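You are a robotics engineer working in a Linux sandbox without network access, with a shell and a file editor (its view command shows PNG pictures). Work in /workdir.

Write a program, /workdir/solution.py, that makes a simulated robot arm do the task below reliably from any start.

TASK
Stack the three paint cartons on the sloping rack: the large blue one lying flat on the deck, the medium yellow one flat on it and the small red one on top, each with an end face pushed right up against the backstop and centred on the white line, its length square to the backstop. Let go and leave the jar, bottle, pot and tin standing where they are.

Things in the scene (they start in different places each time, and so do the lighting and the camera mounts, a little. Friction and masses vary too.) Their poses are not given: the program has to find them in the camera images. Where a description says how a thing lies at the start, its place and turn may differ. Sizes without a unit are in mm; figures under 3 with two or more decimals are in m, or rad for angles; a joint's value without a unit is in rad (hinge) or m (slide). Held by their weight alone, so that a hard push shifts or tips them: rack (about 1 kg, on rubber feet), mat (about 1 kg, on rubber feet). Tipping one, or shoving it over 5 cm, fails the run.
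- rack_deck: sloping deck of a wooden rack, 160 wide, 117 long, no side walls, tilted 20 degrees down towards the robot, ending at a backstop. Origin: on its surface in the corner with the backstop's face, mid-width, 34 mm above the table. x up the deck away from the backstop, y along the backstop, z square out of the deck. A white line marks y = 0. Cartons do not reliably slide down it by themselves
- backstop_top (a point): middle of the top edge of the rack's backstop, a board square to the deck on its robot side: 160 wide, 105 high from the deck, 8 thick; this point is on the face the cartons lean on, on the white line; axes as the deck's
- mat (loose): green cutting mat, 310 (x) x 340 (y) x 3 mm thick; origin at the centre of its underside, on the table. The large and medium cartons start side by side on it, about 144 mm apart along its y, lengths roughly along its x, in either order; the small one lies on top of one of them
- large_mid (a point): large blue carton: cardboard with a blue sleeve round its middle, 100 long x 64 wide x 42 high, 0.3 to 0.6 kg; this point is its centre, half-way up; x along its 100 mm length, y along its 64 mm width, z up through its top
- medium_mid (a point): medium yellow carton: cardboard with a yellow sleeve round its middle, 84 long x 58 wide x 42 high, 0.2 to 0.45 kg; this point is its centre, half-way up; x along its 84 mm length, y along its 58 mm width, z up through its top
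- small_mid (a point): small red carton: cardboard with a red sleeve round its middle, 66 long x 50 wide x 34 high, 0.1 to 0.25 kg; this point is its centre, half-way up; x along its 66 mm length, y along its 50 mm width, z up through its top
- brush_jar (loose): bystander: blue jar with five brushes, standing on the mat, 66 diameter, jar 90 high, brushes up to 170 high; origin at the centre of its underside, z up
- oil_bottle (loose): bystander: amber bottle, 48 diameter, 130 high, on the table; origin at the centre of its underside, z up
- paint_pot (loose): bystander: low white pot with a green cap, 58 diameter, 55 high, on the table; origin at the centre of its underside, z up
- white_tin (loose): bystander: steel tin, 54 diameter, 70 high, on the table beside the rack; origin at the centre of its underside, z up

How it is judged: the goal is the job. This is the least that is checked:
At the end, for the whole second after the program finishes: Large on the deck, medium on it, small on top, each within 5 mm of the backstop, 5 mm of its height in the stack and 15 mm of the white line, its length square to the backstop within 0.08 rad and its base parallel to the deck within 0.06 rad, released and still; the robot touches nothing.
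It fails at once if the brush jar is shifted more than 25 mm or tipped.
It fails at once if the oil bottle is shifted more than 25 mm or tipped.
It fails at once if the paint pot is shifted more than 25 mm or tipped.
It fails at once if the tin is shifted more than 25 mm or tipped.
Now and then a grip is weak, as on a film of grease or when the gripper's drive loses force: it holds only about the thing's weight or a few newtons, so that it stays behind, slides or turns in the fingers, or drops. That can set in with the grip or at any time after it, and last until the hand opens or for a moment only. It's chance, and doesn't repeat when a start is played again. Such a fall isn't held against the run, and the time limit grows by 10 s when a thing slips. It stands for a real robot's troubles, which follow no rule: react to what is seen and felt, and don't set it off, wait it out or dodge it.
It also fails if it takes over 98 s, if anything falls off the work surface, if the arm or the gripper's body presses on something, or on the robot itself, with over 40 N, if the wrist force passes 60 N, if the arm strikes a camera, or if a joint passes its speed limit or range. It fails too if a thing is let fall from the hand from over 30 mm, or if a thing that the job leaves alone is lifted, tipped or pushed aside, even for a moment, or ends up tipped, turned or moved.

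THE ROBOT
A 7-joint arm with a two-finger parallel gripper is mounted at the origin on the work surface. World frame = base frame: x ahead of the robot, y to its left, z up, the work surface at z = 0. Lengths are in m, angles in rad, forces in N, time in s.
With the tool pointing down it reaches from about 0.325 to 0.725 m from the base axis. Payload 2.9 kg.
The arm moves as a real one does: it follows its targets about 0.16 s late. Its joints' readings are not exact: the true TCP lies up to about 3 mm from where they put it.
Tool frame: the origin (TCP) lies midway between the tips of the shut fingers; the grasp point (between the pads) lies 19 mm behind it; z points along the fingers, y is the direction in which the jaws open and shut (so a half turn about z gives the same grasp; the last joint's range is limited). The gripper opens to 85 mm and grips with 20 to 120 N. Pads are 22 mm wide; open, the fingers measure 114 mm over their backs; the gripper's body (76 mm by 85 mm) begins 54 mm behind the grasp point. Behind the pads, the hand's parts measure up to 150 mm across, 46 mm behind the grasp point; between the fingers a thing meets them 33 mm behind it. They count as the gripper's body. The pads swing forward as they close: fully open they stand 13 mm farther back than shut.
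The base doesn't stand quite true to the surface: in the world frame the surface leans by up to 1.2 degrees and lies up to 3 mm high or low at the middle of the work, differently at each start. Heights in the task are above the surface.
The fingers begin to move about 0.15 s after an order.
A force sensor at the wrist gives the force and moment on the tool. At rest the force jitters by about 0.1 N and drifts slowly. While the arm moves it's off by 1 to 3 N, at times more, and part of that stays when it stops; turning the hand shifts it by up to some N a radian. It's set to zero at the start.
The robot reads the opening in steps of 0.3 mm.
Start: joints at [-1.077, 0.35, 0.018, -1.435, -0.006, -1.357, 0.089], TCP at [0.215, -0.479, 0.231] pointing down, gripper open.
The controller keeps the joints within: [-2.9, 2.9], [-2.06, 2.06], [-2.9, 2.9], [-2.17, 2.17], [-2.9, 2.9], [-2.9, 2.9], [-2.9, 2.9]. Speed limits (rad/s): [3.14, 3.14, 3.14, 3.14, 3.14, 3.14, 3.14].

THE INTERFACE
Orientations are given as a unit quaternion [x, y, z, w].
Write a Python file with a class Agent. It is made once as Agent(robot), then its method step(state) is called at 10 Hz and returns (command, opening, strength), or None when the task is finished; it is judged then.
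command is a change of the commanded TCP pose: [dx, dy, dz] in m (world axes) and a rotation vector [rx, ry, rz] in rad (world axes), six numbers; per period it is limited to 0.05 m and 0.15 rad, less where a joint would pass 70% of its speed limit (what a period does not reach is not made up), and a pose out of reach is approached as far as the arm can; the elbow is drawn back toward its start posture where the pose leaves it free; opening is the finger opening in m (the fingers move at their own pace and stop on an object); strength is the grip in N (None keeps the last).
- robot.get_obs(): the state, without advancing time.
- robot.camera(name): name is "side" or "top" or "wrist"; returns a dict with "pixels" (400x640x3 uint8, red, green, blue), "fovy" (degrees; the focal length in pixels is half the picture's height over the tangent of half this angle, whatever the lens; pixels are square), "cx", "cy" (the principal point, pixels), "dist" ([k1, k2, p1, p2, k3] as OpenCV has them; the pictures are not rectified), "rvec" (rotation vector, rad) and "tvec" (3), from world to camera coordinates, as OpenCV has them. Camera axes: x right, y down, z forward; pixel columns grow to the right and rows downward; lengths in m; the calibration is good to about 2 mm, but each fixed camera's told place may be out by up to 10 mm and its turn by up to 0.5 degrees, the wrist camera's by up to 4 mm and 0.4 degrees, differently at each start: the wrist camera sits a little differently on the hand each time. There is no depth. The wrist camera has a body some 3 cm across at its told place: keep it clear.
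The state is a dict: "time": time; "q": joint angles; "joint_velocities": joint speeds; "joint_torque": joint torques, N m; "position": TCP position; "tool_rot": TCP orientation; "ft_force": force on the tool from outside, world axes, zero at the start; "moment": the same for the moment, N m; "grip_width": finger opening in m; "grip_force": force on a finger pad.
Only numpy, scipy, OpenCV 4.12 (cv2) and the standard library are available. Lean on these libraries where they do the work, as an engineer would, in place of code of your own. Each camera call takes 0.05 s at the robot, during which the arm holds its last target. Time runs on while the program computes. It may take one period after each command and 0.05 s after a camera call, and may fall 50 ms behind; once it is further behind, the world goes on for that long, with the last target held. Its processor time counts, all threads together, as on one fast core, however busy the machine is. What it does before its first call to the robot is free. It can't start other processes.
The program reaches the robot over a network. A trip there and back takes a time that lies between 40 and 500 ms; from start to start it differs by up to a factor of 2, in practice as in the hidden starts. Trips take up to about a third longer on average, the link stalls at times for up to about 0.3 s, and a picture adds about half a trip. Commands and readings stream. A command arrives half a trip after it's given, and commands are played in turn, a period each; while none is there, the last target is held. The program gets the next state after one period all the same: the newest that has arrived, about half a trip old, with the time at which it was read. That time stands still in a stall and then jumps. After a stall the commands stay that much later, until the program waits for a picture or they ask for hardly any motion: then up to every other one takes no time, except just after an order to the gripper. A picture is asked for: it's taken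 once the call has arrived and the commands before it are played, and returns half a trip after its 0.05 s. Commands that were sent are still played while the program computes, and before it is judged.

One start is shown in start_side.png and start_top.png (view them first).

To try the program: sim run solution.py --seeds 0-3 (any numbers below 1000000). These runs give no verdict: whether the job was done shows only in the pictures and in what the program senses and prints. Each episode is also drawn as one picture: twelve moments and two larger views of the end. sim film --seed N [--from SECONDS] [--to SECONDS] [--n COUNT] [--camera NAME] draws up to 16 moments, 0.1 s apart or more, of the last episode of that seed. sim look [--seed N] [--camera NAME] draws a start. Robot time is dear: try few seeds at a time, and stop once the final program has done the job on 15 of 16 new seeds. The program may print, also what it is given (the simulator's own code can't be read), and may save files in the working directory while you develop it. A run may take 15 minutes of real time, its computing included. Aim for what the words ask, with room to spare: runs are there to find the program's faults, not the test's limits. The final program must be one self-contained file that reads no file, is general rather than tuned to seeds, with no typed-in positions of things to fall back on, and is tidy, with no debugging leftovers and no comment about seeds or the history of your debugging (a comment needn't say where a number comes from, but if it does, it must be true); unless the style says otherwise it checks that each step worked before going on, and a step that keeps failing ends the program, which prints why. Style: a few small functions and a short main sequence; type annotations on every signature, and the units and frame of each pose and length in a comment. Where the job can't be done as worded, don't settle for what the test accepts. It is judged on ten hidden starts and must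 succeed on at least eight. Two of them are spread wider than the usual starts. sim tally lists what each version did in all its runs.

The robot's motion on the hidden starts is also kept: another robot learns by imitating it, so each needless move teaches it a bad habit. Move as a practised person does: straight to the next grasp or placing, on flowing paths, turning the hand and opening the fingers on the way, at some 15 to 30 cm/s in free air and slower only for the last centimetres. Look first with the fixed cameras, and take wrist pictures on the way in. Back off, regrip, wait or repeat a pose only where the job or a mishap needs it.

View /workdir/start_side.png

View /workdir/start_top.png

```bash
cd /workdir; ls -la; sim --help; sim run --help; sim look --help; sim film --help; nproc; python3 -c "import cv2,scipy,numpy;print(cv2.__version__,scipy.__version__,numpy.__version__)"
```

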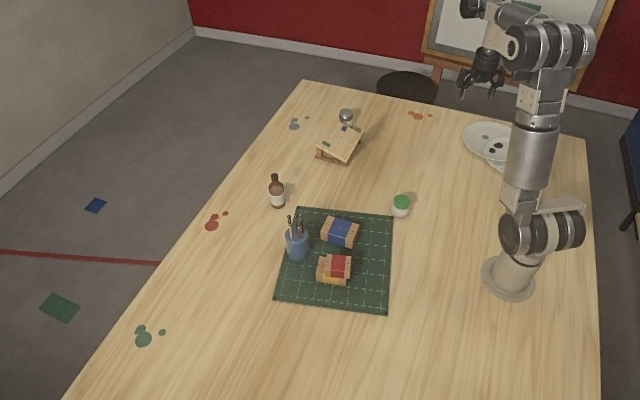

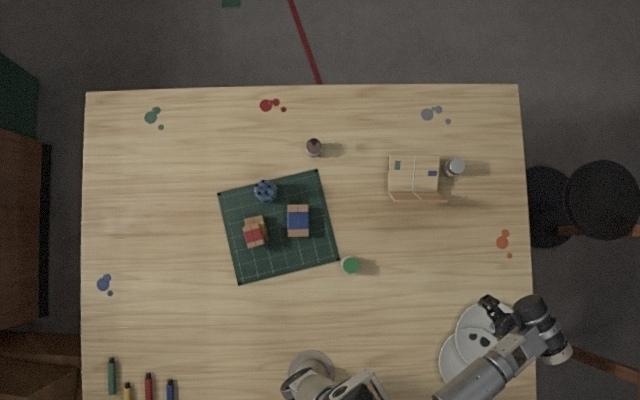

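```text
total 676
drwxr-xr-x  3 agent agent   4096 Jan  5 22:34 .
drwxr-xr-x 23 root  root    4096 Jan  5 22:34 ..
drwxr-xr-x  2 agent agent   4096 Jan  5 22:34 pics
-rw-r--r--  1 agent agent 326355 Jan  1  1970 start_side.png
-rw-r--r--  1 agent agent 349405 Jan  1  1970 start_top.png
usage: sim [-h] {run,look,film,tally} ...

positional arguments:
  {run,look,film,tally}

options:
  -h, --help            show this help message and exit
usage: sim run [-h] [--seeds SEEDS] [--film] program

positional arguments:
  program

options:
  -h, --help     show this help message and exit
  --seeds SEEDS
  --film
usage: sim look [-h] [--seed SEED] [--camera CAMERA]

options:
  -h, --help       show this help message and exit
  --seed SEED
  --camera CAMERA
usage: sim film [-h] [--seed SEED] [--from START] [--to STOP] [--n N]
                [--camera CAMERA]

options:
  -h, --help       show this help message and exit
  --seed SEED
  --from START
  --to STOP
  --n N
  --camera CAMERA
4
4.12.0 1.16.1 2.3.5
```

```bash
cd /workdir; mkdir -p data; cat > probe.py <<'E'
import pickle, time, numpy as np, os
class Agent:
    def __init__(s, robot): s.r=robot
    def step(s, st):
        d={n:s.r.camera(n) for n in ('top','side','wrist')}
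        d['state']=st
        k=len(os.listdir('/workdir/data'))
        tag='%.5f'%d['top']['tvec'][0]
        pickle.dump(d,open(f'/workdir/data/p_{tag}.pkl','wb'))
        print(tag)
        if k<1:
            print(st)
            for n in ('top','side','wrist'): print(n,{k:v for k,v in d[n].items() if k!='pixels'})
        return None
E
time sim run probe.py --seeds 0-11; ls data pics
```

```text
seed 0: ran (1.79 s)
  peaks (forces smoothed over 0.04 s; joint_speed as a share of its limit): {'wrist_N': 0.04, 'joint_speed': 0.0}
  printed:
    -0.03217
    {'time': 0.0, 'q': array([-1.07300859,  0.35465468,  0.02226771, -1.43476198, -0.00620895,
           -1.35837426,  0.09083643]), 'joint_velocities': array([-0.00201191, -0.00043627, -0.001563  ,  0.00045279,  0.00028384,
            0.00189866, -0.00026241]), 'joint_torque': array([-1.73161799e-01, -2.30746604e+01, -1.53204231e+00,  1.72866512e+01,
           -2.13833220e+00,  3.04787909e-02,  1.50022513e-02]), 'position': array([ 0.21923981, -0.47690748,  0.2284675 ]), 'tool_rot': array([ 0.84146847, -0.54029693, -0.00232452, -0.00215205]), 'ft_force': array([0., 0., 0.]), 'moment': array([-0.00348258, -0.00225266, -0.00523835]), 'grip_force': 0.0, 'grip_width': 0.085536}
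    top {'fovy': 54.32449478234789, 'cx': 319.91640708492196, 'cy': 199.25059531420715, 'dist': array([-0.07622422,  0.        ,  0.        ,  0.        ,  0.        ]), 'rvec': array([ 2.16129513, -2.18432401,  0.08460172]), 'tvec': array([-0.0321695 ,  0.57637815,  1.19767604])}
    side {'fovy': 52.79711201067958, 'cx': 320.4928916598753, 'cy': 198.60357368810622, 'dist': array([-0.08883597,  0.        ,  0.        ,  0.        ,  0.        ]), 'rvec': array([ 0.55742263, -2.75156607,  1.08352819]), 'tvec': array([0.50721778, 0.25496499, 1.07084792])}
    wrist {'fovy': 68.86779386306769, 'cx': 323.36178406925364, 'cy': 204.6231733496775, 'dist': array([0.0066763, 0.       , 0.       , 0.       , 0.       ]), 'rvec': array([-0.64737053,  2.95912943,  0.50460658]), 'tvec': array([0.01592332, 0.4532297 , 0.55168248])}
seed 1: ran (1.86 s)
  peaks (forces smoothed over 0.04 s; joint_speed as a share of its limit): {'wrist_N': 0.61, 'joint_speed': 0.01}
  printed:
    -0.00703
seed 2: ran (1.84 s)
  peaks (forces smoothed over 0.04 s; joint_speed as a share of its limit): {'wrist_N': 0.21, 'joint_speed': 0.0}
  printed:
    -0.04578
seed 3: ran (1.72 s)
  peaks (forces smoothed over 0.04 s; joint_speed as a share of its limit): {'wrist_N': 0.32, 'joint_speed': 0.0}
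  printed:
    -0.02734
seed 4: ran (1.82 s)
  peaks (forces smoothed over 0.04 s; joint_speed as a share of its limit): {'wrist_N': 0.31, 'joint_speed': 0.0}
  printed:
    -0.02107
seed 5: ran (1.9 s)
  peaks (forces smoothed over 0.04 s; joint_speed as a share of its limit): {'wrist_N': 0.95, 'joint_speed': 0.0}
  printed:
    -0.02523
seed 6: ran (1.96 s)
  peaks (forces smoothed over 0.04 s; joint_speed as a share of its limit): {'wrist_N': 0.23, 'joint_speed': 0.0}
  printed:
    -0.05000
seed 7: ran (1.72 s)
  peaks (forces smoothed over 0.04 s; joint_speed as a share of its limit): {'wrist_N': 0.3, 'joint_speed': 0.0}
  printed:
    -0.03132
seed 8: ran (1.95 s)
  peaks (forces smoothed over 0.04 s; joint_speed as a share of its limit): {'wrist_N': 0.03, 'joint_speed': 0.0}
  printed:
    -0.06177
seed 9: ran (1.93 s)
  peaks (forces smoothed over 0.04 s; joint_speed as a share of its limit): {'wrist_N': 0.41, 'joint_speed': 0.0}
  printed:
    -0.01251
seed 10: ran (1.87 s)
  peaks (forces smoothed over 0.04 s; joint_speed as a share of its limit): {'wrist_N': 0.14, 'joint_speed': 0.0}
  printed:
    -0.05326
seed 11: ran (1.86 s)
  peaks (forces smoothed over 0.04 s; joint_speed as a share of its limit): {'wrist_N': 0.01, 'joint_speed': 0.0}
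  printed:
    -0.01240
12 run
data:
p_-0.00703.pkl
p_-0.01240.pkl
p_-0.01251.pkl
p_-0.02107.pkl
p_-0.02523.pkl
p_-0.02734.pkl
p_-0.03132.pkl
p_-0.03217.pkl
p_-0.04578.pkl
p_-0.05000.pkl
p_-0.05326.pkl
p_-0.06177.pkl

pics:

real	0m15.340s
user	0m0.028s
sys	0m0.004s
```

```bash
cd /workdir; i=0; for t in -0.03217 -0.00703 -0.04578 -0.02734 -0.02107 -0.02523 -0.05000 -0.03132 -0.06177 -0.01251 -0.05326 -0.01240; do mv data/p_$t.pkl data/s$i.pkl; i=$((i+1)); done
cat > v.py <<'E'
import pickle,cv2,numpy as np
from scipy.spatial.transform import Rotation as R
D=[pickle.load(open(f'data/s{i}.pkl','rb')) for i in range(12)]
for n,(x0,x1,y0,y1) in (('top',(140,540,80,330)),('side',(140,540,80,330))):
    ims=[cv2.resize(d[n]['pixels'][y0:y1,x0:x1,::-1],None,fx=1.5,fy=1.5,interpolation=cv2.INTER_CUBIC) for d in D]
    cv2.imwrite(f'pics/all_{n}.png',np.vstack([np.hstack(ims[i*3:i*3+3]) for i in range(4)]))
np.set_printoptions(precision=4,suppress=True)
for d in D:
    for n in ('top','side','wrist'):
        Rm=R.from_rotvec(d[n]['rvec']).as_matrix(); C=-Rm.T@d[n]['tvec']
        if n=='wrist':
            T=R.from_quat(d['state']['tool_rot']).as_matrix()
            print(n,T.T@(C-d['state']['position']),(T.T@Rm.T).ravel(),d[n]['fovy'],d['state']['position'])
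        else: print(n,C,end=' ')
cv2.imwrite('pics/w.png',D[0]['wrist']['pixels'][...,::-1])
E
python3 v.py
```

View /workdir/pics/all_top.png

View /workdir/pics/all_side.png

View /workdir/pics/w.png

```text
top [ 0.4701 -0.0485  1.2427] side [0.2706 0.6993 0.9522] wrist [ 0.0846 -0.0156 -0.1425] [ 0.0014 -0.9456 -0.3253  1.      0.0013  0.0005 -0.     -0.3253  0.9456] 68.86779386306769 [ 0.2192 -0.4769  0.2285]
top [ 0.4681 -0.0213  1.2596] side [0.2859 0.7248 0.9599] wrist [ 0.0845 -0.0152 -0.1425] [ 0.0006 -0.9456 -0.3253  1.      0.0006  0.0002 -0.     -0.3253  0.9456] 68.86779386306769 [ 0.2161 -0.4761  0.2257]
top [ 0.4577 -0.0252  1.267 ] side [0.2639 0.7165 0.9875] wrist [ 0.0845 -0.0156 -0.1425] [ 0.0013 -0.9456 -0.3254  1.      0.0013  0.0004  0.     -0.3254  0.9456] 68.86779386306769 [ 0.2194 -0.474   0.2283]
top [ 0.4496 -0.0314  1.2636] side [0.2311 0.7321 0.9396] wrist [ 0.0845 -0.0155 -0.1426] [ 0.0012 -0.9456 -0.3252  1.      0.001   0.0005 -0.0001 -0.3252  0.9456] 68.86779386306769 [ 0.2198 -0.4776  0.231 ]
top [ 0.4639 -0.0319  1.2639] side [0.2969 0.6987 0.9745] wrist [ 0.0845 -0.0154 -0.1425] [ 0.001  -0.9456 -0.3254  1.      0.0009  0.0003 -0.     -0.3254  0.9456] 68.86779386306769 [ 0.2172 -0.4785  0.2282]
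top [ 0.4597 -0.0335  1.2478] side [0.2512 0.7034 0.9758] wrist [ 0.0845 -0.0155 -0.1427] [ 0.0011 -0.9457 -0.325   1.      0.001   0.0005 -0.0001 -0.325   0.9457] 68.86779386306769 [ 0.2195 -0.474   0.2256]
top [ 0.5025 -0.0415  1.2571] side [0.2825 0.7108 0.9668] wrist [ 0.0845 -0.0156 -0.1425] [ 0.0013 -0.9456 -0.3253  1.      0.0012  0.0004 -0.     -0.3253  0.9456] 68.86779386306769 [ 0.2155 -0.479   0.231 ]
top [ 0.4314 -0.0544  1.2431] side [0.2418 0.6921 0.9745] wrist [ 0.0846 -0.0156 -0.1426] [ 0.0013 -0.9457 -0.3252  1.      0.0012  0.0004 -0.     -0.3252  0.9457] 68.86779386306769 [ 0.2193 -0.4771  0.231 ]
top [ 0.4899 -0.0153  1.2575] side [0.2906 0.7109 0.9831] wrist [ 0.0845 -0.0156 -0.1425] [ 0.0014 -0.9456 -0.3254  1.      0.0013  0.0005 -0.     -0.3254  0.9456] 68.86779386306769 [ 0.2144 -0.4772  0.2286]
top [ 0.4792 -0.0134  1.2651] side [0.2956 0.7345 0.9601] wrist [ 0.0846 -0.0155 -0.1425] [ 0.0011 -0.9456 -0.3254  1.      0.0011  0.0004 -0.     -0.3254  0.9456] 68.86779386306769 [ 0.2172 -0.4786  0.2282]
top [ 0.5037 -0.0457  1.2714] side [0.3005 0.7246 0.9938] wrist [ 0.0845 -0.0157 -0.1425] [ 0.0014 -0.9456 -0.3253  1.      0.0013  0.0005 -0.     -0.3253  0.9456] 68.86779386306769 [ 0.2155 -0.4759  0.2283]
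top [ 0.4442 -0.0238  1.2667] side [0.2708 0.7138 0.9785] wrist [ 0.0846 -0.0156 -0.1426] [ 0.0014 -0.9456 -0.3252  1.      0.0012  0.0006 -0.0001 -0.3252  0.9456] 68.86779386306769 [ 0.2166 -0.479   0.231 ]
```

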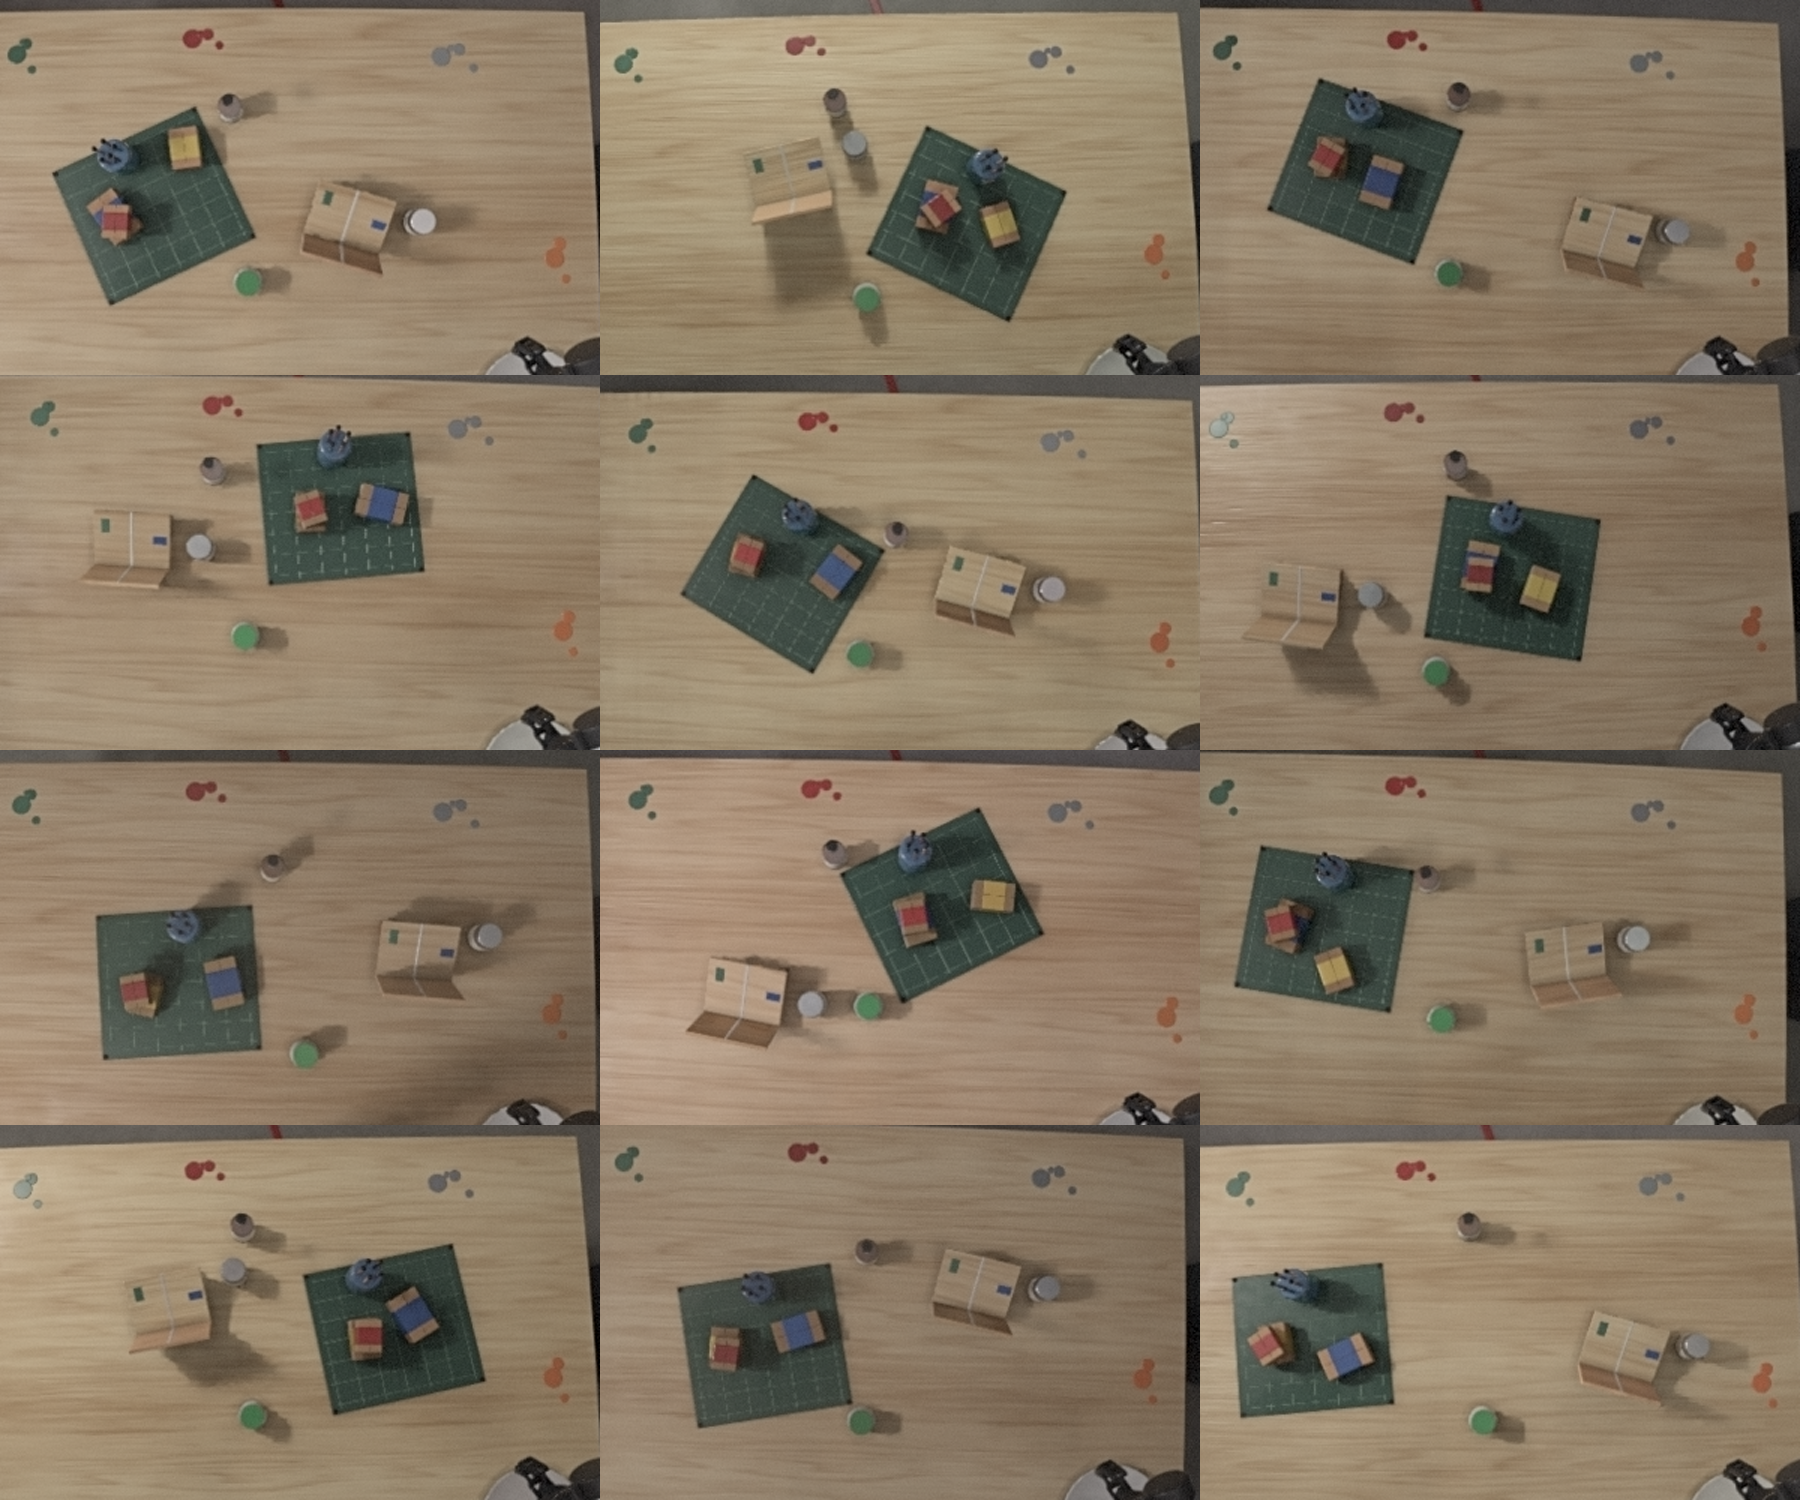

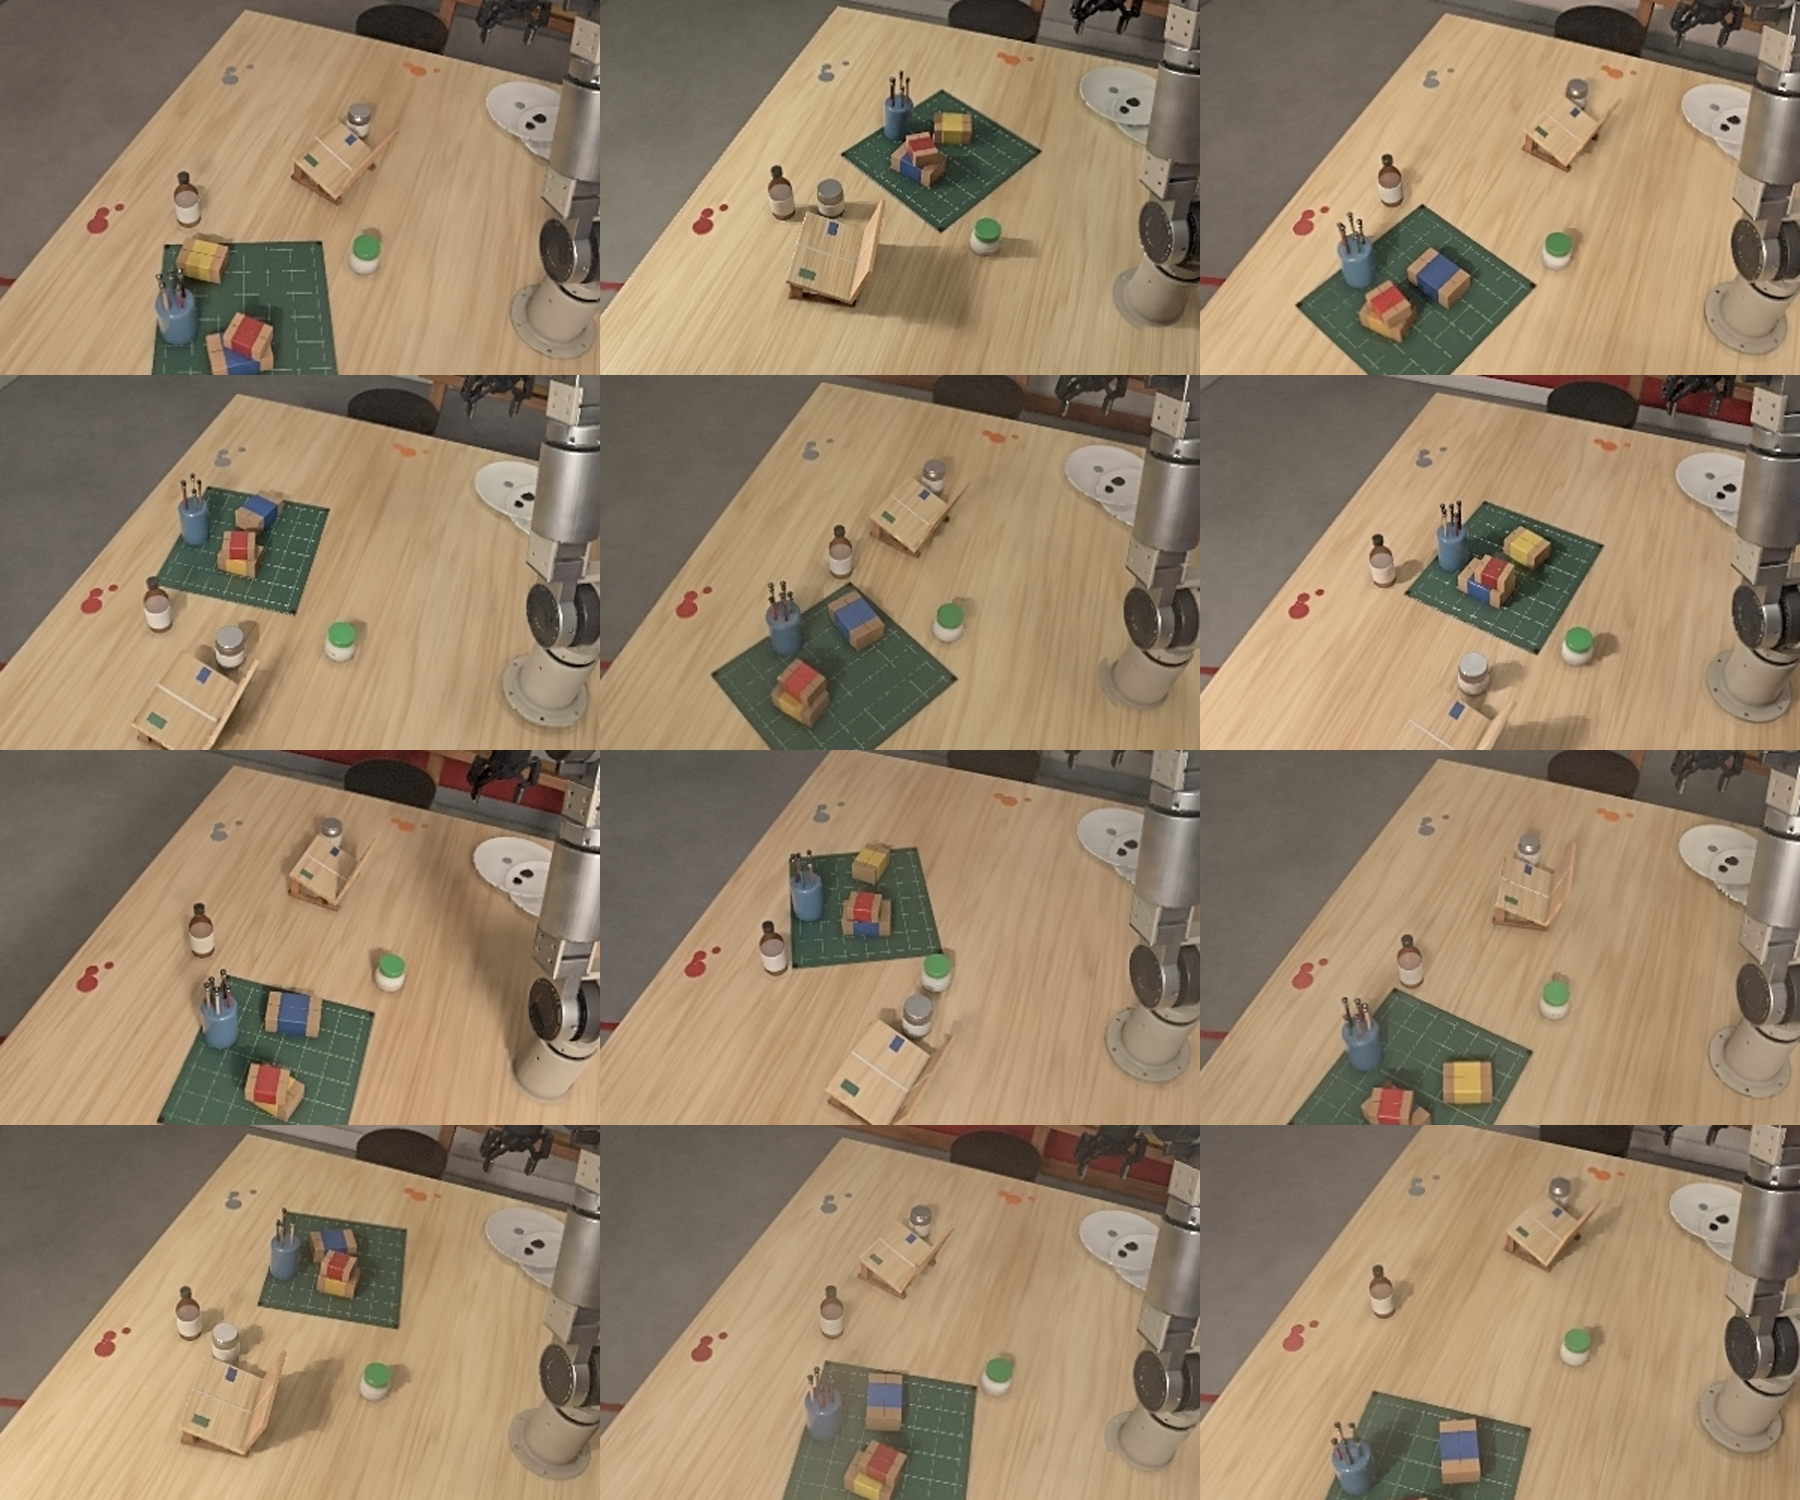

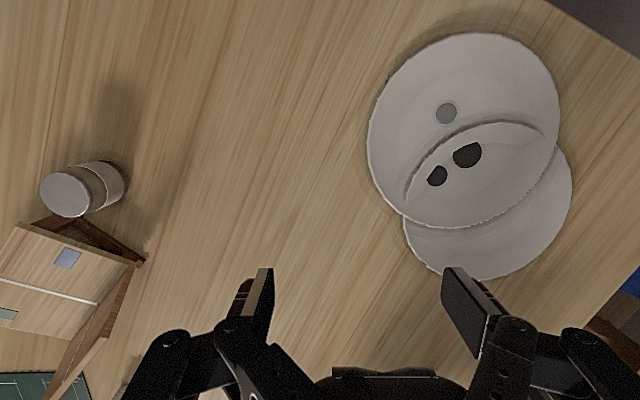

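```bash
cd /workdir; cat > v.py <<'E'
import pickle,cv2,numpy as np
D=[pickle.load(open(f'data/s{i}.pkl','rb')) for i in range(12)]
out=[]
for i,(x,y) in ((0,(190,150)),(8,(170,150)),(7,(330,130)),(10,(195,165))):
    p=D[i]['top']['pixels'][y:y+100,x:x+100]
    h=cv2.cvtColor(p,cv2.COLOR_RGB2HSV)
    hh=h.copy();hh[...,1:]=255
    out.append(np.vstack([cv2.resize(a,None,fx=4.5,fy=4.5,interpolation=cv2.INTER_NEAREST) for a in (p[...,::-1],cv2.cvtColor(hh,cv2.COLOR_HSV2BGR),cv2.applyColorMap(h[...,1],cv2.COLORMAP_JET))]))
cv2.imwrite('pics/z.png',np.hstack(out))
E
python3 v.py
```

View /workdir/pics/z.png

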